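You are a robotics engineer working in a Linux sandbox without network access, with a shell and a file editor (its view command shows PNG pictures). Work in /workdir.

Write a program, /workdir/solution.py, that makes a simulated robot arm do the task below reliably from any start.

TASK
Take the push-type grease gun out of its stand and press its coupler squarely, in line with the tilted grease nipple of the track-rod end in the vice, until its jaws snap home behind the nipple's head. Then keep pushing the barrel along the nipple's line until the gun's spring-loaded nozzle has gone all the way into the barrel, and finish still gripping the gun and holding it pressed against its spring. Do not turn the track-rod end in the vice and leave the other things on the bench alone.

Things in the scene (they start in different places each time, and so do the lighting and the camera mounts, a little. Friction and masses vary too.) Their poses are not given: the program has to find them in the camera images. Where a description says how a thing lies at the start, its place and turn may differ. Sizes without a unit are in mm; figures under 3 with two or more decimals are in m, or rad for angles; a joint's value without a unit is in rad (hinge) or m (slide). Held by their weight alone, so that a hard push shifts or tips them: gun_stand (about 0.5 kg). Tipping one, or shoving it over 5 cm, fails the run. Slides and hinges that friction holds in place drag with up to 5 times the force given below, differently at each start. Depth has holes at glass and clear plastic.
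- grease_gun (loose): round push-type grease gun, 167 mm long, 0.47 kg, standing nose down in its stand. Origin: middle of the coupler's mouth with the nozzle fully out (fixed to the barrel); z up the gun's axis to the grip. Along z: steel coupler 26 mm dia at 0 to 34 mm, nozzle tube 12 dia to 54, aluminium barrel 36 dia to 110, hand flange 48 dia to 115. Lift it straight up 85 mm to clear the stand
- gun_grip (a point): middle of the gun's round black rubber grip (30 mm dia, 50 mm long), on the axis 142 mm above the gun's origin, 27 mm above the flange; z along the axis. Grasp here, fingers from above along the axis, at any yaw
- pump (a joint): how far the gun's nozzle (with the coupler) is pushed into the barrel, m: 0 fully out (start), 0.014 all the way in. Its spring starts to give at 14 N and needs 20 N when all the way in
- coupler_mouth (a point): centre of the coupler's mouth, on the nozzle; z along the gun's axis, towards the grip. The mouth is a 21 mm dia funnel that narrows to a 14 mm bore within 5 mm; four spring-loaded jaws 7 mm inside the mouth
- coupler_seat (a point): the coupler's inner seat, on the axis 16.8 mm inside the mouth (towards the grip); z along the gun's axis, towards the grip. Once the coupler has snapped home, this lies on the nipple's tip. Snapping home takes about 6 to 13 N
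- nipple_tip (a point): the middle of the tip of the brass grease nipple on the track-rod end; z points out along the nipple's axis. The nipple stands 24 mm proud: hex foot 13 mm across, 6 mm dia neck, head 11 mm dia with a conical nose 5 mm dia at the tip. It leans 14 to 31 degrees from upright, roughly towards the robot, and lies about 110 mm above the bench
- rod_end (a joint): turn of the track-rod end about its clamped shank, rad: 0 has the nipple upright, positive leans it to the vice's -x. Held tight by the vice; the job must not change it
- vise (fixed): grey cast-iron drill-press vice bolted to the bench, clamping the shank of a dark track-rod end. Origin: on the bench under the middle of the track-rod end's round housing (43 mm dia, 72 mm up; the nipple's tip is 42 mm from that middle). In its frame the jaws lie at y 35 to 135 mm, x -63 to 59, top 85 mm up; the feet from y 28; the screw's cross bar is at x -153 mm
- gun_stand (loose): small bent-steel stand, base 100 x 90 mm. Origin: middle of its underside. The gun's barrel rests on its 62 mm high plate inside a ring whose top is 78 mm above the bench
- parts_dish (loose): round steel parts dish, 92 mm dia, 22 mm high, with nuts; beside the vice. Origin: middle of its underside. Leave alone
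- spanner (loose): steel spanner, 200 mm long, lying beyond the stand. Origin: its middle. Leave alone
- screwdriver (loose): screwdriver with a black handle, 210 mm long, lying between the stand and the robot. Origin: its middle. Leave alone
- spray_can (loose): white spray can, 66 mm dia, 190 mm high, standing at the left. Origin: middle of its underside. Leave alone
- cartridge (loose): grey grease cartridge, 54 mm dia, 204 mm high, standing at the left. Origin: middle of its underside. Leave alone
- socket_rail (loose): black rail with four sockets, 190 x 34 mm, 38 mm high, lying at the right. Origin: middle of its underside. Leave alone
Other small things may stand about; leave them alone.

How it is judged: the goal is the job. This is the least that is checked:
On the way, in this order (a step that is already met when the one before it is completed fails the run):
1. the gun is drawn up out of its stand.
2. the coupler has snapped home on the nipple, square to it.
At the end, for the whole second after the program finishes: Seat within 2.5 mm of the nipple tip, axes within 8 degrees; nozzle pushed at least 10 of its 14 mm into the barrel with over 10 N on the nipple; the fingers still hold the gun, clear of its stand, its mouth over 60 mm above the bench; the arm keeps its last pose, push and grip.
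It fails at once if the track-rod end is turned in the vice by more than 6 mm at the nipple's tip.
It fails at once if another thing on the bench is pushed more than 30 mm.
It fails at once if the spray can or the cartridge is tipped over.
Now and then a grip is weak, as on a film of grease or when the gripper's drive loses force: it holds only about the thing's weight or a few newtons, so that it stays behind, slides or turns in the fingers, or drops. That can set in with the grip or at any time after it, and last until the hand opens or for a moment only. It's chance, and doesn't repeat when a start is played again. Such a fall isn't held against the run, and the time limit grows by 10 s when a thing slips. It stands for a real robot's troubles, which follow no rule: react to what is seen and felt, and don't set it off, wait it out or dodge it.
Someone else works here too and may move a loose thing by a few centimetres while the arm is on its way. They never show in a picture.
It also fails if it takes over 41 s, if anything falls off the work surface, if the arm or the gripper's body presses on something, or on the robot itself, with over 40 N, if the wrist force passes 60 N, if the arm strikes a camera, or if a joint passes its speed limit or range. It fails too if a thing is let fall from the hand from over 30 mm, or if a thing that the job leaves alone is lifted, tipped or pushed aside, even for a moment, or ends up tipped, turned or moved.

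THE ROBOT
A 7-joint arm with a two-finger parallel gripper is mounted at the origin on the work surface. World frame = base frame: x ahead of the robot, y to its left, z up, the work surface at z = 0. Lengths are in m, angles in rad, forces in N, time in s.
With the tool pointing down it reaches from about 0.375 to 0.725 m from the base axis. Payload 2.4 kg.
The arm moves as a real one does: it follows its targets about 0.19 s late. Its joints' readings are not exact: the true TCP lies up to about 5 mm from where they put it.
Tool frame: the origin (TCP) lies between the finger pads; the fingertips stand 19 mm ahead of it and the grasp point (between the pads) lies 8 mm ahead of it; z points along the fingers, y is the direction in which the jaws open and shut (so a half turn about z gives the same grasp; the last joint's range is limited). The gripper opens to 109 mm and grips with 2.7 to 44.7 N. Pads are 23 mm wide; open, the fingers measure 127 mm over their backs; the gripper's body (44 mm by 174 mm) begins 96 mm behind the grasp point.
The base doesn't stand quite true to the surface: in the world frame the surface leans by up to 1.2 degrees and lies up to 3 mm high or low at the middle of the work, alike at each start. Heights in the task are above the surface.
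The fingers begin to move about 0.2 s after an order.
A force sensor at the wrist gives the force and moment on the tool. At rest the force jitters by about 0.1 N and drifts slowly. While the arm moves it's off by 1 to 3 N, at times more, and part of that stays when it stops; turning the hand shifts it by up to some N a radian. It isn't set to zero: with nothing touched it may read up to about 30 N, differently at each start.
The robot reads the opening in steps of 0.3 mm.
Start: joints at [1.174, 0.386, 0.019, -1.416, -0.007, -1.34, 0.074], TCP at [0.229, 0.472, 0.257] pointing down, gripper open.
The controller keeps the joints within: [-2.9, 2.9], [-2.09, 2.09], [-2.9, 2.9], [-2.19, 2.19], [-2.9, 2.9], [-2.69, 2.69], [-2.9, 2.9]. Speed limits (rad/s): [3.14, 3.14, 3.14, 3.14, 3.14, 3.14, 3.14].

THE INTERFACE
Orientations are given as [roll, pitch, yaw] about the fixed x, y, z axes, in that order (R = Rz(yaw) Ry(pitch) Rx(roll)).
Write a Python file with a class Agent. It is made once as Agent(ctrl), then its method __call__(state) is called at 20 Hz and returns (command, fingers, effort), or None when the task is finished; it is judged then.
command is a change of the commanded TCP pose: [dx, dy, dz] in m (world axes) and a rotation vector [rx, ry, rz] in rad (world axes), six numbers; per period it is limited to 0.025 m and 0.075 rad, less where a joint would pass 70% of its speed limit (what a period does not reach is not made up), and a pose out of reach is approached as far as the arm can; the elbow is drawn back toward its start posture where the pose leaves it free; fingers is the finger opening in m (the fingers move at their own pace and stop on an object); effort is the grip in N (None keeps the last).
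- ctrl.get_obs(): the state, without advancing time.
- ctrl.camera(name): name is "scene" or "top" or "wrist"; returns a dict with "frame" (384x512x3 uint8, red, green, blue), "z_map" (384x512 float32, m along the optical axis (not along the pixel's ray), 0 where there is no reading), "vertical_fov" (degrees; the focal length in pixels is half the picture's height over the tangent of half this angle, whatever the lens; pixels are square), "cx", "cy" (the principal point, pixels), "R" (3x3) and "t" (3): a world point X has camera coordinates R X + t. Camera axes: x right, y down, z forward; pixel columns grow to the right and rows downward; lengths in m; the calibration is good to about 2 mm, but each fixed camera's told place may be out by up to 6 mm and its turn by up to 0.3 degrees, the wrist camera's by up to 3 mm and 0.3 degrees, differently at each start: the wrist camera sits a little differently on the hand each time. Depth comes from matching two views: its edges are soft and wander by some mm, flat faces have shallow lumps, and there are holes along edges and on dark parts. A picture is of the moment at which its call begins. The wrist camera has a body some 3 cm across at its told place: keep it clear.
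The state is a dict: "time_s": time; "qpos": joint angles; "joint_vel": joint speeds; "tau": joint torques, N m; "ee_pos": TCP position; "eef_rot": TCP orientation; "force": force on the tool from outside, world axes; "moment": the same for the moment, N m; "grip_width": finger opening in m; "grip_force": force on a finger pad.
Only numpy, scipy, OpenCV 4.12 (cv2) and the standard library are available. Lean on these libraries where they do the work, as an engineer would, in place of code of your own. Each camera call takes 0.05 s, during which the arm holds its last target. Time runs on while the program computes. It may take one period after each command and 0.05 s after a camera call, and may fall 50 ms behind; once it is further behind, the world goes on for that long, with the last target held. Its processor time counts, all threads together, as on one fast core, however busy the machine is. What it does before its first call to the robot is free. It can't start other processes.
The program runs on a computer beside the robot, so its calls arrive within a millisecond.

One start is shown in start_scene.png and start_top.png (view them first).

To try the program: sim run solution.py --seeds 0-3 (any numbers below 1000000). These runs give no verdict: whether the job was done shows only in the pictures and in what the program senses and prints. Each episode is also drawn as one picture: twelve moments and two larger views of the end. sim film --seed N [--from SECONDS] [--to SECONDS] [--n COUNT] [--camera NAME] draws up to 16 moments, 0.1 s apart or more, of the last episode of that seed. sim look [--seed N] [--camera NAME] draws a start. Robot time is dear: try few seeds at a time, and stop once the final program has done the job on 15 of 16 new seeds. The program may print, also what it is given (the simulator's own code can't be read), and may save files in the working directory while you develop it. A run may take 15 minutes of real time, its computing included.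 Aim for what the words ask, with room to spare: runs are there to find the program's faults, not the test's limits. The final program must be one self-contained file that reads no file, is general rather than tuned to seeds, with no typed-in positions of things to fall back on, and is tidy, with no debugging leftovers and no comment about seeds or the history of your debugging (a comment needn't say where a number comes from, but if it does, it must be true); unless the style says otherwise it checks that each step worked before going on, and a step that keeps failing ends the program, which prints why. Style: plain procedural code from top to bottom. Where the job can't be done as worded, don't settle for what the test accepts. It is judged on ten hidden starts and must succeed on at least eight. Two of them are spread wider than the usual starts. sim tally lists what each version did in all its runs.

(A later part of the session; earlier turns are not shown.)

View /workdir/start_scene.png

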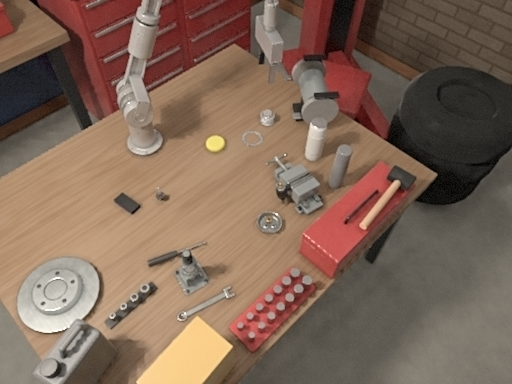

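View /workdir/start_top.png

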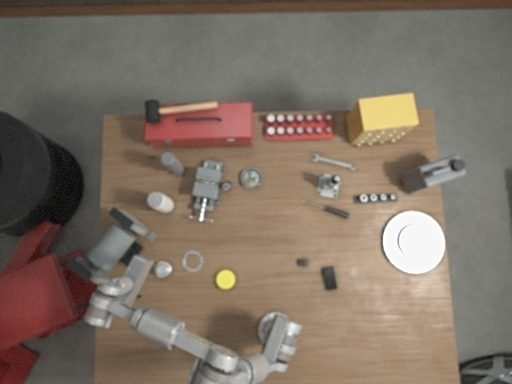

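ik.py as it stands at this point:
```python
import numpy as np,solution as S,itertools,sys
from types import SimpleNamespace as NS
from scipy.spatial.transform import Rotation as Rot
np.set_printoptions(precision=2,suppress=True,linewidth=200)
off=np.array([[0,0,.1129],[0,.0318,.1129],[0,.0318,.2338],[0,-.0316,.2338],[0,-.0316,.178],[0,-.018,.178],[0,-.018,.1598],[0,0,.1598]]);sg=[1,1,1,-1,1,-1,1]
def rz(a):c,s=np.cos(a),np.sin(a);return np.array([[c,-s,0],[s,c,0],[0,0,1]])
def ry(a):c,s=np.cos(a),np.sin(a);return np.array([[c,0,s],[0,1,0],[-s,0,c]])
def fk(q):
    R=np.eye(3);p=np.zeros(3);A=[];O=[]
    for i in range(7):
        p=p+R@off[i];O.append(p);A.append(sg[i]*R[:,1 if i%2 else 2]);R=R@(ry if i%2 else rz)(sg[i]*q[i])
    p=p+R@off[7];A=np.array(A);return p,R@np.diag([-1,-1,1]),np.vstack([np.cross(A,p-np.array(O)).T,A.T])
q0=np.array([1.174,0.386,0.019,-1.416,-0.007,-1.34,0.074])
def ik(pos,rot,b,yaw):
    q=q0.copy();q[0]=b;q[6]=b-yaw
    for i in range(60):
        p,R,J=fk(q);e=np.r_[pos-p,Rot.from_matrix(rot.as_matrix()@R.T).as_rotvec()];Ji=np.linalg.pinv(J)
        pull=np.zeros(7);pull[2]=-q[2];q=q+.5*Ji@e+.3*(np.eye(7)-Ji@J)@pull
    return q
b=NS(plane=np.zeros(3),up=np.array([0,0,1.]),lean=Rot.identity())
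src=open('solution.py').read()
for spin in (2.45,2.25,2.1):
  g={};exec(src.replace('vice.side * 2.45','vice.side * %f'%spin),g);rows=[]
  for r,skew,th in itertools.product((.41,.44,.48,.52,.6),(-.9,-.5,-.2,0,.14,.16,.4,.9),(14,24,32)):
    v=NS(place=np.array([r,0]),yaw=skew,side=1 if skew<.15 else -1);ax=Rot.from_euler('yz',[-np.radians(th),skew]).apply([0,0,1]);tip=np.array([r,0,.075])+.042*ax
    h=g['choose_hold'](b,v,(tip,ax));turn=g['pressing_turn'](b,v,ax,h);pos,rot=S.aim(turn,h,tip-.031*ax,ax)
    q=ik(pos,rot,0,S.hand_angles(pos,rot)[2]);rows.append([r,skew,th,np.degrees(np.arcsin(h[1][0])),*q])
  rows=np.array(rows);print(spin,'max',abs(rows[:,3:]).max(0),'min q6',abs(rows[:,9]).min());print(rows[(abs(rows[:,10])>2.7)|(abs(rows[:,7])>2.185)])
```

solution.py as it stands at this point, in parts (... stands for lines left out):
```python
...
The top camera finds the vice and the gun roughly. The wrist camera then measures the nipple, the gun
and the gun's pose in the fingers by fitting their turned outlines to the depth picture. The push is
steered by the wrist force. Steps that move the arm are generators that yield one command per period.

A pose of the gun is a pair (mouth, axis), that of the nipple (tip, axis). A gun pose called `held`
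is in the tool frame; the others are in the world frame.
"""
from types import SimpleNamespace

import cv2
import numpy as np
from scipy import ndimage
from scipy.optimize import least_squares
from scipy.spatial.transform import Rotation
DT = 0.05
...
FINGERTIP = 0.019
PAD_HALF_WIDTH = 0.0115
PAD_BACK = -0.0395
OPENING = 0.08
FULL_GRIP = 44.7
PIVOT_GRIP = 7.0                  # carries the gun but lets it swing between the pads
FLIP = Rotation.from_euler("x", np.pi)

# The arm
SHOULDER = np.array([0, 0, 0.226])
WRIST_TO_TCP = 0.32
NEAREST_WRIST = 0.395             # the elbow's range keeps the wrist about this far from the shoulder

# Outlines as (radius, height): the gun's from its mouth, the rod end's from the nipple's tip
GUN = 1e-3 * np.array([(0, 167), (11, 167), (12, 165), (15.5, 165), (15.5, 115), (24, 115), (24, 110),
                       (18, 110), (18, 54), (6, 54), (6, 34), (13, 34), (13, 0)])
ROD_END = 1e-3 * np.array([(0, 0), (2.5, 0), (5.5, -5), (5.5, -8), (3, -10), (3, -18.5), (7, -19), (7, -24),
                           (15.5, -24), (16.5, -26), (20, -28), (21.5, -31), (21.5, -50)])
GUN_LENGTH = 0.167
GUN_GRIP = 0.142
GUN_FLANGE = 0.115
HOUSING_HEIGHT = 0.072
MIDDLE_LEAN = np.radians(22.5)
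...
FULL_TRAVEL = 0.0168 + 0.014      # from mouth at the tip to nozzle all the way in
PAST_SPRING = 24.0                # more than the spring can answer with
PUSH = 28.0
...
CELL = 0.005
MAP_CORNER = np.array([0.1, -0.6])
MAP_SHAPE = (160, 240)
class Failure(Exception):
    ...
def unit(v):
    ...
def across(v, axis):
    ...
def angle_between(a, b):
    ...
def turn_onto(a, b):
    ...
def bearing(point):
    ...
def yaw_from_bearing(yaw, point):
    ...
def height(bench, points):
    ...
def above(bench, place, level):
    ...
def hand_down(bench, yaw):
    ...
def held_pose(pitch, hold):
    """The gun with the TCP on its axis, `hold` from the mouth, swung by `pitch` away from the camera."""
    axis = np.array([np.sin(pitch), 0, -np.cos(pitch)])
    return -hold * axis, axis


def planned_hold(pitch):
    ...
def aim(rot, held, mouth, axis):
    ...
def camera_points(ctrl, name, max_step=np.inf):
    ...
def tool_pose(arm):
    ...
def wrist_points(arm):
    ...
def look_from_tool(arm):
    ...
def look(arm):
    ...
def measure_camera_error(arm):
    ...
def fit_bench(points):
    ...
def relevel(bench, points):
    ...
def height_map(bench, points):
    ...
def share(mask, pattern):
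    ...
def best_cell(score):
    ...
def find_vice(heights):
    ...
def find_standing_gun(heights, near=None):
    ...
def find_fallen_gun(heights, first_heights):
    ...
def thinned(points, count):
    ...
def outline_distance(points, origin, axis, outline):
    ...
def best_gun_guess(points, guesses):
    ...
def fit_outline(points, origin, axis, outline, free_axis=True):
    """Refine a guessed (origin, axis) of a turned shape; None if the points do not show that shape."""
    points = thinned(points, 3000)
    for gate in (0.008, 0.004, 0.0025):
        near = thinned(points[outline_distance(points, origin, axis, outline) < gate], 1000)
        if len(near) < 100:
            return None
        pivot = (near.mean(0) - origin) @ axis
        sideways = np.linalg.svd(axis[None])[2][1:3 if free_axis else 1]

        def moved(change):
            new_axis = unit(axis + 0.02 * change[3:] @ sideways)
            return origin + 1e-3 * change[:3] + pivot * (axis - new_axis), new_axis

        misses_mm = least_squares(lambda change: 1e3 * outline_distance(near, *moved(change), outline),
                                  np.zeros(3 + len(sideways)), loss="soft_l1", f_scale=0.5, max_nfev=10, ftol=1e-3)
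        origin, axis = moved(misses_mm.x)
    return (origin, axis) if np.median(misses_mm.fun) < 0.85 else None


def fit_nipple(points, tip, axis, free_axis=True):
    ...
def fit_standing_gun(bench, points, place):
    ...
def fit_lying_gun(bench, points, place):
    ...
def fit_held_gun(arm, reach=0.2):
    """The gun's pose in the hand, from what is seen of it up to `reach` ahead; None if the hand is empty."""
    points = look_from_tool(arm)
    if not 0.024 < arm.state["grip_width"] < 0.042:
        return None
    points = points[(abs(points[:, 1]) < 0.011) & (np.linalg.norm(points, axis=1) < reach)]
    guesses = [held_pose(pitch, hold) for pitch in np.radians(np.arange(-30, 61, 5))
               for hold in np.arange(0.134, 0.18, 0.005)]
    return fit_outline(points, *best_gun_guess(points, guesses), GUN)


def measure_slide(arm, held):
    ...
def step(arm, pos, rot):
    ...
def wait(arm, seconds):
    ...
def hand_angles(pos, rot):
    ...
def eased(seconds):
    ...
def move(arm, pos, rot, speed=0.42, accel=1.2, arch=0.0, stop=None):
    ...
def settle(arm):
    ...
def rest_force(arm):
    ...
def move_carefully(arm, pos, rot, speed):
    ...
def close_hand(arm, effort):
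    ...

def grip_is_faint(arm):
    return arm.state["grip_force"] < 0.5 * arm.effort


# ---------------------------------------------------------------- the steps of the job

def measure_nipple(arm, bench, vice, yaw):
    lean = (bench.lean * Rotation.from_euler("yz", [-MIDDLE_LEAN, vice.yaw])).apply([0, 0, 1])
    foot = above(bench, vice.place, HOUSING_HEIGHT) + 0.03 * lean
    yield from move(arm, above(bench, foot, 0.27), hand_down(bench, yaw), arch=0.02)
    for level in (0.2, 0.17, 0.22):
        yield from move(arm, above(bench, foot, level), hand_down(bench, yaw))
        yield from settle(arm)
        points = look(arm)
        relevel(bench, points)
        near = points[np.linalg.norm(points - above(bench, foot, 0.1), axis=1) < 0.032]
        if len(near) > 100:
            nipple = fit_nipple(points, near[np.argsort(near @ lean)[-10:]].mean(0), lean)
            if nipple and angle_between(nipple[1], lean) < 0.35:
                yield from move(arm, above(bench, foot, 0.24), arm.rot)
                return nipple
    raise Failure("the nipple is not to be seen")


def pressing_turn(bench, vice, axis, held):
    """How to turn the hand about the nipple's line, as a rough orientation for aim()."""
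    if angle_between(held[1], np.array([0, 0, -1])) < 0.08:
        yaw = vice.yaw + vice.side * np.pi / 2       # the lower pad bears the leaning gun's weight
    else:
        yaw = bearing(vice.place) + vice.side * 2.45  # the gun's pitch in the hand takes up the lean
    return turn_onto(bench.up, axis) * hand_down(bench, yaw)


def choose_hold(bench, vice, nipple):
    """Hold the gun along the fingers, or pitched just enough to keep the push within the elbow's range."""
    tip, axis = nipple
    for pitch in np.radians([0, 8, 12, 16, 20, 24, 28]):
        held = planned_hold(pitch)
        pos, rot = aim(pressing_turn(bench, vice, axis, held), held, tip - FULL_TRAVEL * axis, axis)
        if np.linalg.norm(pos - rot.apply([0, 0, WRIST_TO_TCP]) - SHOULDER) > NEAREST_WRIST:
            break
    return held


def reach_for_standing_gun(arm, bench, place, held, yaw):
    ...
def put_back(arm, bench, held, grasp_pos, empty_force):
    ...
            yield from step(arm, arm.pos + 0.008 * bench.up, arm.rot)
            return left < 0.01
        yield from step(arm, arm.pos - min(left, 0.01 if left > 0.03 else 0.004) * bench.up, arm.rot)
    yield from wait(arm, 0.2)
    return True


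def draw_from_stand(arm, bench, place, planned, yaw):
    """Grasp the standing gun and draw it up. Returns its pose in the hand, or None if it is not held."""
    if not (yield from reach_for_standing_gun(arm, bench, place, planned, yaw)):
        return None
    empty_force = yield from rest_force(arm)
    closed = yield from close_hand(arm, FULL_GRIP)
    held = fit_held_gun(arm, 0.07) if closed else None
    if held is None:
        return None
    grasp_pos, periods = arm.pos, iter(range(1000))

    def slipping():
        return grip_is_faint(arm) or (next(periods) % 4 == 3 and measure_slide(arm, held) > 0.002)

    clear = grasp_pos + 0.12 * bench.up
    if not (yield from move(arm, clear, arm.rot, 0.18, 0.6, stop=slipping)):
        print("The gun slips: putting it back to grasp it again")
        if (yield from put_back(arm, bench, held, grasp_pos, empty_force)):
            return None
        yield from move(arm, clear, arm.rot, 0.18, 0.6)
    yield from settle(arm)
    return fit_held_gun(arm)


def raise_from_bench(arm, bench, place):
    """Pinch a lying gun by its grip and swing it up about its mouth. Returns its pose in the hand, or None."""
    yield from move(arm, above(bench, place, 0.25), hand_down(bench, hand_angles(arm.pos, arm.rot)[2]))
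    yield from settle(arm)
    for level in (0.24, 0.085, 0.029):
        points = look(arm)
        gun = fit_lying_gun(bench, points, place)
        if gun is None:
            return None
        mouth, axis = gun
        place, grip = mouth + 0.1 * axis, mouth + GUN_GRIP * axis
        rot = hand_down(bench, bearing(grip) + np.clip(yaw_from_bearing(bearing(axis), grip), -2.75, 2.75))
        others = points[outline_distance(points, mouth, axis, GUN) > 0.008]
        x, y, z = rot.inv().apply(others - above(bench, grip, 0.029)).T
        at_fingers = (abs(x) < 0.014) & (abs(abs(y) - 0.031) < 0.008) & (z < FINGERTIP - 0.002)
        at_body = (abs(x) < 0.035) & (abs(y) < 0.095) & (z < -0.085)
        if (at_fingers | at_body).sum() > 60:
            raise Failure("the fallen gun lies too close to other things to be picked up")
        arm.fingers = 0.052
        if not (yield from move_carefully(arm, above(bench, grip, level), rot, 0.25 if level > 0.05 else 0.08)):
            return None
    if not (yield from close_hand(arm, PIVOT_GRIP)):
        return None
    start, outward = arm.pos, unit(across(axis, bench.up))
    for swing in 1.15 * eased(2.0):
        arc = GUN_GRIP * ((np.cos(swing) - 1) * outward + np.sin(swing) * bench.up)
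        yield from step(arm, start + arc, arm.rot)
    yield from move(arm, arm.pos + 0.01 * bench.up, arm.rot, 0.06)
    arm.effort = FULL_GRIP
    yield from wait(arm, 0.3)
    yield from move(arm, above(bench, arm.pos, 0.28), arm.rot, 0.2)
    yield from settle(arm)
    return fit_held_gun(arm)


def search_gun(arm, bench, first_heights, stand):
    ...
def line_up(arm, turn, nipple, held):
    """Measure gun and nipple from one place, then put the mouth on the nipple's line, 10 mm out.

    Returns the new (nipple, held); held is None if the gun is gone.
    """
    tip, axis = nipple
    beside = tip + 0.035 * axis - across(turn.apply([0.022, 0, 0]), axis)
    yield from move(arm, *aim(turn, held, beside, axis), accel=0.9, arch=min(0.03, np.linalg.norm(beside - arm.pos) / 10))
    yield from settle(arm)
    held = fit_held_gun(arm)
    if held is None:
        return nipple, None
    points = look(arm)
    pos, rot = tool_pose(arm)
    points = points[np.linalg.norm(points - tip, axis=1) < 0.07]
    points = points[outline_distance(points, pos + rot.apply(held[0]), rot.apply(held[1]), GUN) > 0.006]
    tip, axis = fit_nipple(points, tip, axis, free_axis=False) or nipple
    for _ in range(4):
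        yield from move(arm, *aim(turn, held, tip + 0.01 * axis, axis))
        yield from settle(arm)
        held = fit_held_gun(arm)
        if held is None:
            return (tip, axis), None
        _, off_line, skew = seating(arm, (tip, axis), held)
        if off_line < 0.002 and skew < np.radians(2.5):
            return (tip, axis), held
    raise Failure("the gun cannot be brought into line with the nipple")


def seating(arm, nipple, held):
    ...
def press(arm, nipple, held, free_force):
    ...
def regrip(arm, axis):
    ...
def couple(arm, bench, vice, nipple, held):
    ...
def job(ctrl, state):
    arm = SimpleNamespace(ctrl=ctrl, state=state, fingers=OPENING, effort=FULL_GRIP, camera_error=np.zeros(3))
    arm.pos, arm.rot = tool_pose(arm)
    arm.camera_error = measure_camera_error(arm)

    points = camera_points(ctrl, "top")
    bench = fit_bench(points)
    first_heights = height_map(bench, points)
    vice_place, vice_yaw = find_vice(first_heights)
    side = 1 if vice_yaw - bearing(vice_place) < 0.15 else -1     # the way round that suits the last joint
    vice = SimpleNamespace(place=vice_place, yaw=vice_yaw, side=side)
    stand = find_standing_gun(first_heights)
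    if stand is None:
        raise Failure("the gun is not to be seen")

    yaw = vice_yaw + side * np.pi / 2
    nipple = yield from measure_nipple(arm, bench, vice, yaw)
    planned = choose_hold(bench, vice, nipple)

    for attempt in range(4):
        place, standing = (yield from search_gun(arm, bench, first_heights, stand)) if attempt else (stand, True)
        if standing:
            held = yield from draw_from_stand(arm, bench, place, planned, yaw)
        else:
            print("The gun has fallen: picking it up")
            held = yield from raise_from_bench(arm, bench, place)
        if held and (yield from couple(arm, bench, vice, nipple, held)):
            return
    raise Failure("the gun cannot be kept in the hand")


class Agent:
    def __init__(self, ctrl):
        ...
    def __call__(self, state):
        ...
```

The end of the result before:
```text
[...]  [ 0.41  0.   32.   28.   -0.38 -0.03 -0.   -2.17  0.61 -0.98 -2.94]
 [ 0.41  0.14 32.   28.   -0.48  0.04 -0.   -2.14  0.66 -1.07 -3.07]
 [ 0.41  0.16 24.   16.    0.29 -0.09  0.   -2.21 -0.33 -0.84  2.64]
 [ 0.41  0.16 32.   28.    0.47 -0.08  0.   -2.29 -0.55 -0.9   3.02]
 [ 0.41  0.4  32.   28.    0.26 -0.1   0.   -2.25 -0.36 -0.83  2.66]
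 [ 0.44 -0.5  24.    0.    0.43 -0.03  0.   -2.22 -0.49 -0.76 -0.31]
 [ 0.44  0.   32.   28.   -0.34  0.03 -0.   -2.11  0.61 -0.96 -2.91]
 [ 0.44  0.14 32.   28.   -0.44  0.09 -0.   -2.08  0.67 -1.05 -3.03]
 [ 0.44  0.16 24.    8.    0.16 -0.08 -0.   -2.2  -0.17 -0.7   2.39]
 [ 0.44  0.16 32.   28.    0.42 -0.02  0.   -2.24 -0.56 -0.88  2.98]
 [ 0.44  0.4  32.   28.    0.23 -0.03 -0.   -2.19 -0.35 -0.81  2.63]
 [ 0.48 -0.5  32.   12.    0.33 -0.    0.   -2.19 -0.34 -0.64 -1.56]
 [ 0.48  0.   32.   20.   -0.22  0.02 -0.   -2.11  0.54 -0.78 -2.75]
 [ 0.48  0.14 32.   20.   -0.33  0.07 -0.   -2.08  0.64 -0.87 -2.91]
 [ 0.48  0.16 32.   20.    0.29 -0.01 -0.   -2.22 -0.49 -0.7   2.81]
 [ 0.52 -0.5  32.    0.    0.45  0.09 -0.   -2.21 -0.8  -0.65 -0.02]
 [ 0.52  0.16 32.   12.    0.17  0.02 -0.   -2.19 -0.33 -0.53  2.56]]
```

```bash
cd /workdir; python3 - <<'E'
s=open('solution.py').read()
def rep(a,b):
    global s
    assert s.count(a)==1,a
    s=s.replace(a,b)
rep("swung by `pitch` away from the camera","its mouth swung by `pitch` towards the camera")
rep("axis = np.array([np.sin(pitch), 0, -np.cos(pitch)])","axis = np.array([-np.sin(pitch), 0, -np.cos(pitch)])")
rep("np.arange(-30, 61, 5)","np.arange(-35, 46, 5)")
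rep(s[s.index("    if angle_between(held[1], np.array([0, 0, -1])) < 0.08:"):s.index("def choose_hold")],
'''    if held[1][0] < -0.09:
        yaw = vice.yaw            # the gun's pitch in the hand takes up some of the lean
    else:
        yaw = vice.hand_yaw       # the lower pad bears the leaning gun's weight
    return turn_onto(bench.up, axis) * hand_down(bench, yaw)


''')
rep("NEAREST_WRIST = 0.395             # the elbow's range keeps the wrist about this far from the shoulder","NEAREST_WRIST = 0.41              # with the wrist nearer to the shoulder the elbow runs out of range")
rep('''    vice = SimpleNamespace(place=vice_place, yaw=vice_yaw, side=side)
''','''    vice = SimpleNamespace(place=vice_place, yaw=vice_yaw, hand_yaw=vice_yaw + side * np.pi / 2)
''')
rep('''    yaw = vice_yaw + side * np.pi / 2
    nipple = yield from measure_nipple(arm, bench, vice, yaw)''','''    nipple = yield from measure_nipple(arm, bench, vice)''')
rep("place, planned, yaw)\n        else","place, planned, vice.hand_yaw)\n        else")
rep("def measure_nipple(arm, bench, vice, yaw):\n",'def measure_nipple(arm, bench, vice):\n    """Look down on the rod end from close by. Returns the nipple\'s pose."""\n')
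rep("hand_down(bench, yaw), arch=0.02)","hand_down(bench, vice.hand_yaw), arch=0.02)")
rep("above(bench, foot, level), hand_down(bench, yaw))","above(bench, foot, level), hand_down(bench, vice.hand_yaw))")
rep('''        rot = hand_down(bench, bearing(grip) + np.clip(yaw_from_bearing(bearing(axis), grip), -2.75, 2.75))
''','''        yaws = bearing(grip) + yaw_from_bearing(bearing(axis) + np.array([0, np.pi]), grip)
        yaws = yaws[abs(yaws - bearing(grip)) < 2.6]
        rot = hand_down(bench, yaws[abs(yaws - hand_angles(arm.pos, arm.rot)[2]).argmin()])
''')
rep(s[s.index("    grasp_pos, periods = arm.pos"):s.index("def raise_from_bench")],'''    grasp_pos, clear = arm.pos, arm.pos + 0.12 * bench.up
    time_to_look = cycle([False, False, False, True])

    def slipping(with_camera):
        return grip_is_faint(arm) or (with_camera and measure_slide(arm, held) > 0.002)

    lifted = yield from move(arm, clear, arm.rot, 0.18, 0.6, stop=lambda: slipping(next(time_to_look)))
    if lifted:
        yield from settle(arm)
    if not lifted or slipping(True):
        print("The gun slips: putting it back to grasp it again")
        if (yield from put_back(arm, bench, held, grasp_pos, empty_force)):
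            return None
        yield from move(arm, clear, arm.rot, 0.18, 0.6)
        yield from settle(arm)
    return fit_held_gun(arm)


''')
rep("from types import","from itertools import cycle\nfrom types import")
rep('''    yield from move(arm, *aim(turn, held, beside, axis), accel=0.9, arch=min(0.03, np.linalg.norm(beside - arm.pos) / 10))
''','''    pos, rot = aim(turn, held, beside, axis)
    yield from move(arm, pos, rot, accel=0.9, arch=min(0.03, np.linalg.norm(pos - arm.pos) / 7))
''')
rep("misses_mm = least_squares(lambda change: 1e3 * outline_distance(near, *moved(change), outline),\n                                  np.zeros","fit = least_squares(lambda change: 1e3 * outline_distance(near, *moved(change), outline),\n                            np.zeros")
rep("moved(misses_mm.x)","moved(fit.x)");rep("np.median(misses_mm.fun) < 0.85 else None","np.median(fit.fun) < 0.85 else None     # in mm")
open('solution.py','w').write(s)
k=open('ik.py').read()
k=k.replace("(2.45,2.25,2.1)","(0.40,0.41)").replace("src.replace('vice.side * 2.45','vice.side * %f'%spin)","src.replace('NEAREST_WRIST = 0.41','NEAREST_WRIST = %f'%spin)").replace("side=1 if skew<.15 else -1","hand_yaw=skew+np.pi/2*(1 if skew<.15 else -1)").replace("(14,24,32)","(14,20,24,28,32)").replace(">2.185",">2.17")
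open('ik.py','w').write(k)
E
python3 ik.py
```

```text
0.4 max [24.    0.73  0.44  0.    2.22  0.8   1.13  1.87] min q6 0.3477930648315915
[[  0.41  -0.9   28.    -0.     0.65   0.06   0.    -2.18  -0.6   -0.98   0.34]
 [  0.41  -0.9   32.    -0.     0.73   0.08   0.    -2.22  -0.68  -1.     0.49]
 [  0.41  -0.5   20.    -0.     0.4   -0.06   0.    -2.2   -0.37  -0.82  -0.45]
 [  0.41  -0.5   28.   -12.     0.4   -0.06   0.    -2.18  -0.29  -0.86   1.07]
 [  0.44  -0.5   28.    -8.     0.41  -0.02   0.    -2.18  -0.38  -0.8    1.15]
 [  0.44  -0.5   32.   -12.     0.43  -0.03   0.    -2.2   -0.4   -0.79   1.19]
 [  0.44  -0.2   20.    -0.     0.23  -0.05   0.    -2.17  -0.22  -0.72  -0.99]
 [  0.48  -0.5   28.    -0.     0.44   0.03   0.    -2.22  -0.63  -0.7   -0.17]
 [  0.48  -0.5   32.    -8.     0.43   0.03   0.    -2.18  -0.51  -0.73   1.27]
 [  0.48  -0.2   24.    -0.     0.24  -0.01  -0.    -2.18  -0.31  -0.61  -0.91]
 [  0.48  -0.2   32.   -12.     0.24  -0.01  -0.    -2.17  -0.24  -0.68   0.6 ]
 [  0.48   0.    24.    -0.     0.12  -0.03  -0.    -2.17  -0.09  -0.58  -1.38]
 [  0.52  -0.5   32.    -0.     0.45   0.09  -0.    -2.21  -0.8   -0.65  -0.02]
 [  0.52  -0.2   28.    -0.     0.25   0.03  -0.    -2.19  -0.43  -0.51  -0.79]]
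0.41 max [28.    0.68  0.44  0.    2.18  0.75  1.13  1.87] min q6 0.3477930648315915
[[ 0.41 -0.9  28.   -0.    0.65  0.06  0.   -2.18 -0.6  -0.98  0.34]
 [ 0.48 -0.5  32.   -8.    0.43  0.03  0.   -2.18 -0.51 -0.73  1.27]]
```

```bash
cd /workdir; sed -i 's/^NEAREST_WRIST = 0.41  /NEAREST_WRIST = 0.414 /' solution.py; cat > post.py <<'E'

_couple = couple
def couple(arm, bench, vice, nipple, held):
    ok = yield from _couple(arm, bench, vice, nipple, held)
    if ok:
        f0 = arm.state['force'] @ nipple[1]; p0 = arm.state['ee_pos']; fs = []
        for _ in range(22):
            yield from wait(arm, DT); fs.append(arm.state['force'] @ nipple[1] - f0)
        print('HOLD dF %.1f..%.1f' % (min(fs), max(fs)), 'moved', (arm.state['ee_pos'] - p0) * 1e3)
        yield from move(arm, arm.pos + 0.075 * nipple[1], arm.rot, speed=0.06)
        yield from move(arm, arm.pos - across(arm.rot.apply([0.03, 0, 0]), nipple[1]), arm.rot)
        yield from settle(arm)
        n = fit_nipple(look(arm), *nipple)
        if n: print('AFTER tip shift', (n[0] - nipple[0]) * 1e3, 'lean change', np.degrees(angle_between(n[1], bench.up) - angle_between(nipple[1], bench.up)))
    return ok
E
cat > off_inj.py <<'E'

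_line_up = line_up
def line_up(arm, turn, nipple, held):
    n, h = yield from _line_up(arm, turn, nipple, held)
    if 'off' not in _G:
        _G['off'] = 1; d = arm.rot.apply(OFF); print('FAULT offset', OFF)
        yield from move(arm, arm.pos + d, arm.rot); yield from settle(arm)
    return n, h
_fsg = fit_standing_gun
def fit_standing_gun(*a):
    g = _fsg(*a); _G['n'] = _G.get('n', 0) + 1
    return (g[0] + [0.004, 0.014, 0], g[1]) if _G['n'] <= 2 and g and MOVE else g
E
F="grep -v -e fit_held -e printed -e drawn -e camera_err -e close_hand -e choose_hold"
cat solution.py harness.py post.py > dev.py; sim run dev.py --seeds 13,123 | $F
(cat solution.py harness.py post.py; echo "OFF=[0,0.006,0];MOVE=1"; cat off_inj.py) > dev_g.py; sim run dev_g.py --seeds 15 | $F
(cat solution.py harness.py post.py; echo "OFF=[0,-0.011,0];MOVE=0"; cat off_inj.py) > dev_h.py; sim run dev_h.py --seeds 18 | $F
. t.sh; t 21 "('close_hand_end',1.1,'open',0.1,False)" i | grep -v -e printed
```

```text
seed 13: ran (25.54 s, 0.09 s of it while the program computed)
  peaks (forces smoothed over 0.04 s; joint_speed as a share of its limit): {'wrist_N': 29.12, 'joint_speed': 0.41}
    log /workdir/d/r_26268.pkl
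     4.19 fit_nipple (array([ 0.4141, -0.1425,  0.1126]), array([-0.4857,  0.0988,  0.8685]))
     6.44 fit_standing_gun (array([0.4771, 0.2443, 0.0161]), array([ 0.0101, -0.0133,  0.9999]))
     7.69 fit_standing_gun (array([0.4775, 0.2441, 0.0159]), array([ 0.0101, -0.0133,  0.9999]))
    12.74 fit_nipple (array([ 0.4144, -0.1435,  0.1127]), array([-0.4857,  0.0988,  0.8685]))
    14.19 line_up end 
    20.44 press end True
    Pressed home: 31.6 mm past the tip, 0.3 degrees off line, 28 N
    HOLD dF -0.8..-0.1 moved [0.1954 0.0054 0.1139]
    24.19 fit_nipple (array([ 0.4142, -0.1432,  0.1128]), array([-0.4932,  0.1107,  0.8628]))
    AFTER tip shift [ 0.0827 -0.6536  0.2517] lean change 0.6635230203335113
seed 123: ran (26.39 s, 0.09 s of it while the program computed)
  peaks (forces smoothed over 0.04 s; joint_speed as a share of its limit): {'wrist_N': 27.65, 'joint_speed': 0.37}
    log /workdir/d/r_180164.pkl
     4.29 fit_nipple (array([ 0.4543, -0.158 ,  0.1126]), array([-0.4532,  0.1205,  0.8832]))
     6.29 fit_standing_gun (array([0.5113, 0.1226, 0.0143]), array([ 0.0112, -0.0116,  0.9999]))
     7.54 fit_standing_gun (array([0.5113, 0.1228, 0.0142]), array([ 0.0112, -0.0116,  0.9999]))
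    12.59 fit_nipple (array([ 0.4551, -0.1584,  0.1129]), array([-0.4532,  0.1205,  0.8832]))
    14.64 line_up end 
    21.29 press end True
    Pressed home: 31.7 mm past the tip, 0.1 degrees off line, 28 N
    HOLD dF -0.0..0.3 moved [ 0.0086  0.0224 -0.0066]
    25.04 fit_nipple (array([ 0.455 , -0.1576,  0.1127]), array([-0.4505,  0.1402,  0.8817]))
    AFTER tip shift [0.6238 0.4088 0.0732] lean change 0.2061399913356513
2 run
seed 15: ran (27.29 s, 0.09 s of it while the program computed)
  peaks (forces smoothed over 0.04 s; joint_speed as a share of its limit): {'wrist_N': 30.0, 'joint_speed': 0.39}
    log /workdir/d/r_21771.pkl
     3.04 fit_nipple (array([0.5615, 0.1864, 0.1144]), array([-0.4504,  0.1911,  0.8721]))
     5.54 fit_standing_gun (array([ 0.5182, -0.1207,  0.0111]), array([ 0.0175, -0.0115,  0.9998]))
     6.34 fit_standing_gun (array([ 0.5184, -0.1207,  0.0113]), array([ 0.0175, -0.0115,  0.9998]))
     7.34 fit_standing_gun (array([ 0.519 , -0.1205,  0.0113]), array([ 0.0175, -0.0115,  0.9998]))
     8.59 fit_standing_gun (array([ 0.5187, -0.1207,  0.0112]), array([ 0.0175, -0.0115,  0.9998]))
     9.59 fit_standing_gun (array([ 0.5191, -0.1205,  0.0113]), array([ 0.0175, -0.0115,  0.9998]))
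    14.94 fit_nipple (array([0.5623, 0.1864, 0.1143]), array([-0.4504,  0.1911,  0.8721]))
    16.39 line_up end 
    FAULT offset [0, 0.006, 0]
    22.19 press end True
    Pressed home: 30.9 mm past the tip, 0.8 degrees off line, 27 N
    HOLD dF -0.1..1.8 moved [-0.3061 -0.2483 -0.1494]
    25.94 fit_nipple (array([0.5617, 0.1868, 0.1138]), array([-0.4579,  0.1999,  0.8662]))
    AFTER tip shift [ 0.201   0.4359 -0.6129] lean change 0.682914018597299
1 run
seed 18: ran (25.38 s, 0.13 s of it while the program computed)
  peaks (forces smoothed over 0.04 s; joint_speed as a share of its limit): {'wrist_N': 32.78, 'joint_speed': 0.31}
    log /workdir/d/r_55265.pkl
     4.53 fit_nipple (array([ 0.6214, -0.1438,  0.1141]), array([-0.248 ,  0.0983,  0.9638]))
     6.83 fit_standing_gun (array([0.5683, 0.2541, 0.0149]), array([ 0.0142, -0.0117,  0.9998]))
     8.08 fit_standing_gun (array([0.5684, 0.2544, 0.0151]), array([ 0.0142, -0.0117,  0.9998]))
    12.93 fit_nipple (array([ 0.6213, -0.1439,  0.1139]), array([-0.248 ,  0.0983,  0.9638]))
    14.38 line_up end 
    FAULT offset [0, -0.011, 0]
    20.13 press end True
    Pressed home: 31.1 mm past the tip, 1.1 degrees off line, 29 N
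    HOLD dF 0.1..0.6 moved [0.0573 0.0232 0.0239]
    24.03 fit_nipple (array([ 0.6215, -0.1434,  0.1138]), array([-0.247 ,  0.1014,  0.9637]))
    AFTER tip shift [ 0.1269  0.3747 -0.2913] lean change 0.01799737241096801
1 run
seed 21: ran (25.28 s, 0.08 s of it while the program computed)
  peaks (forces smoothed over 0.04 s; joint_speed as a share of its limit): {'wrist_N': 22.91, 'joint_speed': 0.37}
    log /workdir/d/r_64988.pkl
     0.00 measure_camera_error [ 0.0018 -0.0002 -0.0002]
     2.48 fit_nipple (array([0.5045, 0.2937, 0.1177]), array([-0.3936,  0.1518,  0.9067]))
     2.98 choose_hold (array([ 0.   , -0.   ,  0.137]), array([-0.,  0., -1.]))
     5.18 fit_standing_gun (array([ 0.5205, -0.0735,  0.0115]), array([ 0.0104, -0.0139,  0.9998]))
     6.38 fit_standing_gun (array([ 0.5208, -0.0735,  0.0114]), array([ 0.0104, -0.0139,  0.9998]))
     7.38 close_hand end True
     7.38 fit_held_gun (array([0.0008, 0.0014, 0.1365]), array([ 0.0011, -0.0105, -0.9999]))
     8.48 FAULT ('close_hand_end', 1.1, 'open', 0.1, False)
    The gun slips: putting it back to grasp it again
     9.18 put_back end True
    10.18 search_gun end (array([ 0.52, -0.08]), True)
    10.88 fit_standing_gun (array([ 0.5217, -0.0742,  0.0114]), array([ 0.0104, -0.0139,  0.9998]))
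    12.13 fit_standing_gun (array([ 0.5217, -0.0741,  0.0114]), array([ 0.0104, -0.0139,  0.9998]))
    13.13 close_hand end True
    13.13 fit_held_gun (array([0.0004, 0.0001, 0.1364]), array([ 0.0007, -0.0007, -1.    ]))
    14.83 fit_held_gun (array([0.0005, 0.    , 0.1364]), array([ 0.0003, -0.0002, -1.    ]))
    17.58 fit_held_gun (array([0.0003, 0.0001, 0.1364]), array([ 0.0012, -0.0017, -1.    ]))
    17.58 fit_nipple (array([0.5056, 0.2937, 0.1183]), array([-0.3936,  0.1518,  0.9067]))
    19.03 fit_held_gun (array([0.0005, 0.0004, 0.1365]), array([-0.    , -0.0045, -1.    ]))
    19.03 line_up end 
    23.93 press end True
    23.93 fit_held_gun (array([-0.0027,  0.0002,  0.1361]), array([ 0.0251, -0.003 , -0.9997]))
    Pressed home: 31.1 mm past the tip, 0.9 degrees off line, 27 N
seed 21 drawn, picture: /workdir/pics/film_57_21.png
1 run
```

```bash
cd /workdir; F="grep -v -e fit_held -e printed -e drawn -e camera_err -e close_hand -e choose_hold"
(cat solution.py harness.py post.py; echo "OFF=[0.019,0,0];MOVE=0"; cat off_inj.py) > dev_h.py; sim run dev_h.py --seeds 18 | $F
(cat solution.py harness.py; cat <<'E'
_gf = grip_is_faint
def grip_is_faint(arm):
    if 'f' not in _G and arm.state['ee_pos'][2] > 0.255: _G['f'] = 1; print('FAULT faint'); return True
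    return _gf(arm)
E
) > dev_j.py; sim run dev_j.py --seeds 20 | $F; sim film --seed 20 --from 10 --to 15 --n 12 --camera wrist
```

```bash
cd /workdir; sed -n '300,680p' solution.py; awk 'length>120' solution.py
```

```text
seed 18: ran (38.33 s, 0.08 s of it while the program computed)
  peaks (forces smoothed over 0.04 s; joint_speed as a share of its limit): {'wrist_N': 46.34, 'joint_speed': 0.31}
    log /workdir/d/r_55265.pkl
     4.48 fit_nipple (array([ 0.6212, -0.1438,  0.114 ]), array([-0.2514,  0.0969,  0.963 ]))
     6.78 fit_standing_gun (array([0.5682, 0.2542, 0.0149]), array([ 0.0142, -0.0117,  0.9998]))
     8.03 fit_standing_gun (array([0.5685, 0.2544, 0.0151]), array([ 0.0142, -0.0117,  0.9998]))
    12.93 fit_nipple (array([ 0.6214, -0.1437,  0.1138]), array([-0.2514,  0.0969,  0.963 ]))
    13.78 line_up end 
    FAULT offset [0.019, 0, 0]
    22.83 press end True
    The coupler is not home: backing off
    25.63 fit_nipple (array([ 0.6215, -0.1437,  0.1138]), array([-0.2514,  0.0969,  0.963 ]))
    27.08 line_up end 
    33.08 press end True
    Pressed home: 30.8 mm past the tip, 0.5 degrees off line, 29 N
    HOLD dF -0.6..-0.1 moved [-0.0765  0.044  -0.0484]
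    36.98 fit_nipple (array([ 0.6215, -0.1442,  0.1139]), array([-0.2501,  0.0916,  0.9639]))
    AFTER tip shift [ 0.3098 -0.3801 -0.1315] lean change -0.18579978370672534
1 run
seed 20: stopped at 19.88 s: the program stopped with an error, or used up its computing time (19.88 s, 0.08 s of it while the program computed)
  peaks (forces smoothed over 0.04 s; joint_speed as a share of its limit): {'wrist_N': 5.83, 'joint_speed': 0.21}
    Traceback (most recent call last):
      File "/workdir/dev_j.py", line 775, in __call__
        out = super().__call__(st)
      File "/workdir/dev_j.py", line 743, in __call__
        return self.steps.send(state)
               ~~~~~~~~~~~~~~~^^^^^^^
      File "/workdir/dev_j.py", line 724, in job
        held = yield from draw_from_stand(arm, bench, place, planned, vice.hand_yaw)
               ^^^^^^^^^^^^^^^^^^^^^^^^^^^^^^^^^^^^^^^^^^^^^^^^^^^^^^^^^^^^^^^^^^^^^
      File "/workdir/dev_j.py", line 528, in draw_from_stand
        if (yield from put_back(arm, bench, held, grasp_pos, empty_force)):
            ^^^^^^^^^^^^^^^^^^^^^^^^^^^^^^^^^^^^^^^^^^^^^^^^^^^^^^^^^^^^^
      File "/workdir/dev_j.py", line 759, in h
        r = yield from f(*a, **k); _G['marks'].setdefault(name + '_end', _G['t']); print('%5.2f' % _G['t'], name, 'end', r if name != 'line_up' else ''); return r
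            ^^^^^^^^^^^^^^^^^^^^^
      File "/workdir/dev_j.py", line 497, in put_back
        left = (arm.pos - grasp_pos) @ bench.up - measure_slide(arm, held)
                                                  ~~~~~~~~~~~~~^^^^^^^^^^^
      File "/workdir/dev_j.py", line 339, in measure_slide
        points = look_from_tool(arm)
      File "/workdir/dev_j.py", line 146, in look_from_tool
        points = wrist_points(arm)
      File "/workdir/dev_j.py", line 141, in wrist_points
      File "/workdir/dev_j.py", line 123, in camera_points
        cam = ctrl.camera(name)
      File "/workdir/dev_j.py", line 766, in camera
        st = s.c.get_obs(); c = s.c.camera(n); _pk.dump(('cam', n, st, c), s.f); s.f.flush(); return c
                                               ~~~~~~~~^^^^^^^^^^^^^^^^^^^^^^^^
    OSError: [Errno 27] File too large
    log /workdir/d/r_110453.pkl
     4.78 fit_nipple (array([ 0.4673, -0.1302,  0.1148]), array([-0.3612, -0.0126,  0.9324]))
     6.88 fit_standing_gun (array([0.5198, 0.1866, 0.0148]), array([ 0.0159, -0.0068,  0.9998]))
     7.63 fit_standing_gun (array([0.5198, 0.1866, 0.0147]), array([ 0.0159, -0.0068,  0.9998]))
     8.63 fit_standing_gun (array([0.5197, 0.1866, 0.0147]), array([ 0.0159, -0.0068,  0.9998]))
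    FAULT faint
    The gun slips: putting it back to grasp it again
    12.93 put_back end True
    14.43 search_gun end (array([0.525, 0.18 ]), True)
    15.13 fit_standing_gun (array([0.5195, 0.1865, 0.0148]), array([ 0.0159, -0.0068,  0.9998]))
    16.38 fit_standing_gun (array([0.5195, 0.1865, 0.0147]), array([ 0.0159, -0.0068,  0.9998]))
    The gun slips: putting it back to grasp it again
1 run
picture: /workdir/pics/part_1_20.png
```

```text
    near = points[(np.linalg.norm(points[:, :2] - place, axis=1) < 0.035) & (levels > 0.1)]
    top = above(bench, place, np.percentile(height(bench, near), 90))
    return fit_outline(near, top - GUN_LENGTH * bench.up, bench.up, GUN, free_axis=False)


def fit_lying_gun(bench, points, place):
    """The pose of a gun that lies near `place` on its flange and its coupler, or None."""
    levels = height(bench, points)
    near = points[(np.linalg.norm(points[:, :2] - place[:2], axis=1) < 0.13) & (levels > 0.012) & (levels < 0.06)]
    ridge = near[height(bench, near) > 0.031, :2]
    middle = place[:2]
    for _ in range(2):
        body = ridge[np.linalg.norm(ridge - middle, axis=1) < 0.055]
        if len(body) < 100:
            return None
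        middle = body.mean(0)
    guesses = []
    lengthwise = bearing(np.linalg.eigh(np.cov(body.T))[1][:, 1])
    for yaw in lengthwise + np.radians([-4, 0, 4, 176, 180, 184]):
        heading = np.array([np.cos(yaw), np.sin(yaw)])
        axis = bench.lean.apply(unit(np.append(heading, 0.11)))
        guesses += [(above(bench, middle - along * heading, 0.013), axis) for along in np.arange(0.07, 0.14, 0.004)]
    gun = fit_outline(near, *best_gun_guess(near, guesses), GUN)
    return gun if gun and 0.05 < gun[1] @ bench.up < 0.2 else None


def fit_held_gun(arm, reach=0.2):
    """The gun's pose in the hand, from what is seen of it up to `reach` ahead; None if the hand is empty."""
    points = look_from_tool(arm)
    if not 0.024 < arm.state["grip_width"] < 0.042:
        return None
    points = points[(abs(points[:, 1]) < 0.011) & (np.linalg.norm(points, axis=1) < reach)]
    guesses = [held_pose(pitch, hold) for pitch in np.radians(np.arange(-35, 46, 5))
               for hold in np.arange(0.134, 0.18, 0.005)]
    return fit_outline(points, *best_gun_guess(points, guesses), GUN)


def measure_slide(arm, held):
    """How far the gun has slid out of the fingers since it was at `held`; infinite if it is gone."""
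    points = look_from_tool(arm)
    points = points[np.linalg.norm(points, axis=1) < 0.06] - held[0]
    end_cap = points[np.linalg.norm(across(points, held[1]), axis=1) < 0.008]
    if len(end_cap) < 30 or arm.state["grip_width"] < 0.024:
        return np.inf
    return GUN_LENGTH - np.median(end_cap @ held[1])


# ---------------------------------------------------------------- moving

def step(arm, pos, rot):
    command = np.concatenate([pos - arm.pos, (rot * arm.rot.inv()).as_rotvec()])
    arm.pos, arm.rot = pos, rot
    arm.state = yield command, arm.fingers, arm.effort


def wait(arm, seconds):
    for _ in range(round(seconds / DT)):
        yield from step(arm, arm.pos, arm.rot)


def hand_angles(pos, rot):
    """Roll, pitch and yaw from pointing down, the yaw taken within the last joint's range."""
    roll, pitch, yaw = (rot * FLIP).as_euler("xyz")
    return np.array([roll, pitch, bearing(pos) + yaw_from_bearing(yaw, pos)])


def eased(seconds):
    t = np.linspace(0, 1, int(seconds / DT) + 2)[1:]
    return t * t * (3 - 2 * t)


def move(arm, pos, rot, speed=0.42, accel=1.2, arch=0.0, stop=None):
    """Move in a line, or over an arch of the given height. False if stop() cut the move short."""
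    start, shift = arm.pos, pos - arm.pos
    angles = hand_angles(start, arm.rot)
    turn = hand_angles(pos, rot) - angles
    length = np.linalg.norm(shift) + 2 * arch
    for s in eased(max(1.5 * length / speed, np.sqrt(6 * length / accel), 1.15 * np.linalg.norm(turn), 0.2)):
        yield from step(arm, start + s * shift + [0, 0, 4 * arch * s * (1 - s)],
                        Rotation.from_euler("xyz", angles + s * turn) * FLIP)
        if stop and stop():
            return False
    return True


def settle(arm):
    """Let the free arm come to rest, and take the pose it has reached as the commanded one."""
    yield from wait(arm, 0.3)
    for _ in range(12):
        if abs(arm.state["joint_vel"]).max() < 0.03:
            break
        yield from wait(arm, DT)
    arm.pos, arm.rot = tool_pose(arm)


def rest_force(arm):
    readings = []
    for _ in range(4):
        yield from wait(arm, DT)
        readings.append(arm.state["force"])
    return np.mean(readings, axis=0)


def move_carefully(arm, pos, rot, speed):
    """Move and settle; on touching something, go back instead and return False."""
    start, free = (arm.pos, arm.rot), arm.state["force"]
    arrived = yield from move(arm, pos, rot, speed, stop=lambda: np.linalg.norm(arm.state["force"] - free) > 8)
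    if not arrived:
        yield from step(arm, arm.pos + 0.02 * unit(start[0] - arm.pos), arm.rot)
        yield from move(arm, *start)
    yield from settle(arm)
    return arrived


def close_hand(arm, effort):
    """Close the fingers; True if they have met something as thick as the gun's grip."""
    arm.fingers, arm.effort = 0.0, effort
    yield from wait(arm, 0.3)
    for _ in range(24):
        width = arm.state["grip_width"]
        yield from wait(arm, DT)
        if arm.state["grip_force"] > 0.5 and abs(arm.state["grip_width"] - width) < 0.0005:
            break
    yield from wait(arm, 0.1)
    return 0.026 < arm.state["grip_width"] < 0.034


def grip_is_faint(arm):
    return arm.state["grip_force"] < 0.5 * arm.effort


# ---------------------------------------------------------------- the steps of the job

def measure_nipple(arm, bench, vice):
    """Look down on the rod end from close by. Returns the nipple's pose."""
    lean = (bench.lean * Rotation.from_euler("yz", [-MIDDLE_LEAN, vice.yaw])).apply([0, 0, 1])
    foot = above(bench, vice.place, HOUSING_HEIGHT) + 0.03 * lean
    yield from move(arm, above(bench, foot, 0.27), hand_down(bench, vice.hand_yaw), arch=0.02)
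    for level in (0.2, 0.17, 0.22):
        yield from move(arm, above(bench, foot, level), hand_down(bench, vice.hand_yaw))
        yield from settle(arm)
        points = look(arm)
        relevel(bench, points)
        near = points[np.linalg.norm(points - above(bench, foot, 0.1), axis=1) < 0.032]
        if len(near) > 100:
            nipple = fit_nipple(points, near[np.argsort(near @ lean)[-10:]].mean(0), lean)
            if nipple and angle_between(nipple[1], lean) < 0.35:
                yield from move(arm, above(bench, foot, 0.24), arm.rot)
                return nipple
    raise Failure("the nipple is not to be seen")


def pressing_turn(bench, vice, axis, held):
    """How to turn the hand about the nipple's line, as a rough orientation for aim()."""
    if held[1][0] < -0.09:
        yaw = vice.yaw            # the gun's pitch in the hand takes up some of the lean
    else:
        yaw = vice.hand_yaw       # the lower pad bears the leaning gun's weight
    return turn_onto(bench.up, axis) * hand_down(bench, yaw)


def choose_hold(bench, vice, nipple):
    """Hold the gun along the fingers, or pitched just enough to keep the push within the elbow's range."""
    tip, axis = nipple
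    for pitch in np.radians([0, 8, 12, 16, 20, 24, 28]):
        held = planned_hold(pitch)
        pos, rot = aim(pressing_turn(bench, vice, axis, held), held, tip - FULL_TRAVEL * axis, axis)
        if np.linalg.norm(pos - rot.apply([0, 0, WRIST_TO_TCP]) - SHOULDER) > NEAREST_WRIST:
            break
    return held


def reach_for_standing_gun(arm, bench, place, held, yaw):
    """Bring the open fingers around the grip, following the gun if it has been moved."""
    turn = hand_down(bench, bearing(place) + np.clip(yaw - bearing(place), -1.6, 1.6))
    yield from move(arm, *aim(turn, held, above(bench, place, 0.1), bench.up))
    yield from settle(arm)
    for _ in range(6):
        gun = fit_standing_gun(bench, look(arm), place)
        if gun is None:
            return False
        pos, rot = aim(turn, held, *gun)
        miss = pos - arm.pos
        sideways = np.linalg.norm(across(miss, bench.up))
        if sideways < 0.0022 and abs(miss @ bench.up) < 0.0012:
            return True
        if sideways > 0.008:
            pos = pos + 0.065 * bench.up
            if -miss @ bench.up < 0.055:
                yield from move(arm, arm.pos + (pos - arm.pos) @ bench.up * bench.up, rot)
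        yield from move_carefully(arm, pos, rot, 0.16)
    return False


def put_back(arm, bench, held, grasp_pos, empty_force):
    """Lower a slipping gun the way it came; False if it catches high above its seat."""
    for _ in range(40):
        left = (arm.pos - grasp_pos) @ bench.up - measure_slide(arm, held)
        if left < 0.001:
            break
        if (arm.state["force"] - empty_force) @ bench.up > 5:
            yield from step(arm, arm.pos + 0.008 * bench.up, arm.rot)
            return left < 0.01
        yield from step(arm, arm.pos - min(left, 0.01 if left > 0.03 else 0.004) * bench.up, arm.rot)
    yield from wait(arm, 0.2)
    return True


def draw_from_stand(arm, bench, place, planned, yaw):
    """Grasp the standing gun and draw it up. Returns its pose in the hand, or None if it is not held."""
    if not (yield from reach_for_standing_gun(arm, bench, place, planned, yaw)):
        return None
    empty_force = yield from rest_force(arm)
    closed = yield from close_hand(arm, FULL_GRIP)
    held = fit_held_gun(arm, 0.07) if closed else None
    if held is None:
        return None
    grasp_pos, clear = arm.pos, arm.pos + 0.12 * bench.up
    time_to_look = cycle([False, False, False, True])

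    def slipping(with_camera):
        return grip_is_faint(arm) or (with_camera and measure_slide(arm, held) > 0.002)

    lifted = yield from move(arm, clear, arm.rot, 0.18, 0.6, stop=lambda: slipping(next(time_to_look)))
    if lifted:
        yield from settle(arm)
    if not lifted or slipping(True):
        print("The gun slips: putting it back to grasp it again")
        if (yield from put_back(arm, bench, held, grasp_pos, empty_force)):
            return None
        yield from move(arm, clear, arm.rot, 0.18, 0.6)
        yield from settle(arm)
    return fit_held_gun(arm)


def raise_from_bench(arm, bench, place):
    """Pinch a lying gun by its grip and swing it up about its mouth. Returns its pose in the hand, or None."""
    yield from move(arm, above(bench, place, 0.25), hand_down(bench, hand_angles(arm.pos, arm.rot)[2]))
    yield from settle(arm)
    for level in (0.24, 0.085, 0.029):
        points = look(arm)
        gun = fit_lying_gun(bench, points, place)
        if gun is None:
            return None
        mouth, axis = gun
        place, grip = mouth + 0.1 * axis, mouth + GUN_GRIP * axis
        yaws = bearing(grip) + yaw_from_bearing(bearing(axis) + np.array([0, np.pi]), grip)
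        yaws = yaws[abs(yaws - bearing(grip)) < 2.6]
        rot = hand_down(bench, yaws[abs(yaws - hand_angles(arm.pos, arm.rot)[2]).argmin()])
        others = points[outline_distance(points, mouth, axis, GUN) > 0.008]
        x, y, z = rot.inv().apply(others - above(bench, grip, 0.029)).T
        at_fingers = (abs(x) < 0.014) & (abs(abs(y) - 0.031) < 0.008) & (z < FINGERTIP - 0.002)
        at_body = (abs(x) < 0.035) & (abs(y) < 0.095) & (z < -0.085)
        if (at_fingers | at_body).sum() > 60:
            raise Failure("the fallen gun lies too close to other things to be picked up")
        arm.fingers = 0.052
        if not (yield from move_carefully(arm, above(bench, grip, level), rot, 0.25 if level > 0.05 else 0.08)):
            return None
    if not (yield from close_hand(arm, PIVOT_GRIP)):
        return None
    start, outward = arm.pos, unit(across(axis, bench.up))
    for swing in 1.15 * eased(2.0):
        arc = GUN_GRIP * ((np.cos(swing) - 1) * outward + np.sin(swing) * bench.up)
        yield from step(arm, start + arc, arm.rot)
    yield from move(arm, arm.pos + 0.01 * bench.up, arm.rot, 0.06)
    arm.effort = FULL_GRIP
    yield from wait(arm, 0.3)
    yield from move(arm, above(bench, arm.pos, 0.28), arm.rot, 0.2)
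    yield from settle(arm)
    return fit_held_gun(arm)


def search_gun(arm, bench, first_heights, stand):
    """Let go, rise and look for the gun anew. Returns its place and whether it stands."""
    arm.fingers, arm.effort = OPENING, FULL_GRIP
    yield from wait(arm, 0.45)
    yield from move(arm, above(bench, arm.pos, max(0.25, height(bench, arm.pos))), arm.rot)
    yield from settle(arm)
    for _ in range(3):
        heights = height_map(bench, look(arm)[::2])
        points = camera_points(arm.ctrl, "top")
        heights = np.maximum(heights, height_map(fit_bench(points), points[height(bench, points) < 0.12]))
        standing, fallen = find_standing_gun(heights, stand), find_fallen_gun(heights, first_heights)
        if standing is not None:
            return standing, True
        if fallen is not None:
            return fallen, False
        yaw = hand_angles(arm.pos, arm.rot)[2]
        yield from move(arm, above(bench, 0.42 * unit(arm.pos[:2]), 0.34), hand_down(bench, yaw))
        yield from settle(arm)
    raise Failure("the gun is lost from sight")


def line_up(arm, turn, nipple, held):
    """Measure gun and nipple from one place, then put the mouth on the nipple's line, 10 mm out.

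    Returns the new (nipple, held); held is None if the gun is gone.
    """
    tip, axis = nipple
    beside = tip + 0.035 * axis - across(turn.apply([0.022, 0, 0]), axis)
    pos, rot = aim(turn, held, beside, axis)
    yield from move(arm, pos, rot, accel=0.9, arch=min(0.03, np.linalg.norm(pos - arm.pos) / 7))
    yield from settle(arm)
    held = fit_held_gun(arm)
    if held is None:
        return nipple, None
    points = look(arm)
    pos, rot = tool_pose(arm)
    points = points[np.linalg.norm(points - tip, axis=1) < 0.07]
    points = points[outline_distance(points, pos + rot.apply(held[0]), rot.apply(held[1]), GUN) > 0.006]
    tip, axis = fit_nipple(points, tip, axis, free_axis=False) or nipple
    for _ in range(4):
        yield from move(arm, *aim(turn, held, tip + 0.01 * axis, axis))
        yield from settle(arm)
        held = fit_held_gun(arm)
        if held is None:
            return (tip, axis), None
        _, off_line, skew = seating(arm, (tip, axis), held)
        if off_line < 0.002 and skew < np.radians(2.5):
            return (tip, axis), held
    raise Failure("the gun cannot be brought into line with the nipple")


def seating(arm, nipple, held):
    """How far the gun's mouth is past the tip, how far off the nipple's line, and at what angle."""
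    tip, axis = nipple
    pos, rot = tool_pose(arm)
    past = tip - pos - rot.apply(held[0])
    return past @ axis, np.linalg.norm(across(past, axis)), angle_between(rot.apply(held[1]), axis)


def press(arm, nipple, held, free_force):
    """Push along the nipple's line, giving way sideways, until the force stands steady at PUSH."""
    axis = nipple[1]
    slack = np.linalg.norm(held[0]) - GUN_FLANGE - FINGERTIP      # a weak grip slides this far, to the flange
    steady = 0
    for _ in range(240):
        force = arm.state["force"] - free_force
        push, side = force @ axis, across(force, axis)
        depth = seating(arm, nipple, held)[0]
        if np.linalg.norm(side) > 14 or depth > FULL_TRAVEL + slack + 0.008 or arm.state["grip_width"] < 0.024:
            return False
        steady = steady + 1 if abs(push - PUSH) < 2 else 0
        if steady == 14:
            return True
        if push > PAST_SPRING:
            speed = 2e-4 * (PUSH - push)
        elif depth < -0.003:
            speed = 0.022
        elif depth < FULL_TRAVEL - 0.003 or push < 12:
            speed = 0.012
        else:
            speed = 0.004
        give = 8e-4 * side * (1 - 0.8 / max(np.linalg.norm(side), 0.8))
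        yield from step(arm, arm.pos + DT * (give - speed * axis), arm.rot)
    return False


def regrip(arm, axis):
    """Renew the grip while the gun stays wedged between nipple and fingertips, then set it square."""
    arm.fingers = 0.037
    yield from wait(arm, 0.4)
    yield from close_hand(arm, FULL_GRIP)
    held = fit_held_gun(arm, 0.1)
    if held:
        yield from move(arm, *aim(arm.rot, held, arm.pos + arm.rot.apply(held[0]), axis), speed=0.03)
    return held


def couple(arm, bench, vice, nipple, held):
    """Snap the gun onto the nipple and press it home. False if the gun is lost on the way."""
    for _ in range(3):
        nipple, held = yield from line_up(arm, pressing_turn(bench, vice, nipple[1], held), nipple, held)
        if held is None:
            return False
        free_force = yield from rest_force(arm)
        for first_push in (True, False):
            pressed = yield from press(arm, nipple, held, free_force)
            before, held = held, fit_held_gun(arm, 0.1)
            if held is None:
                break
```

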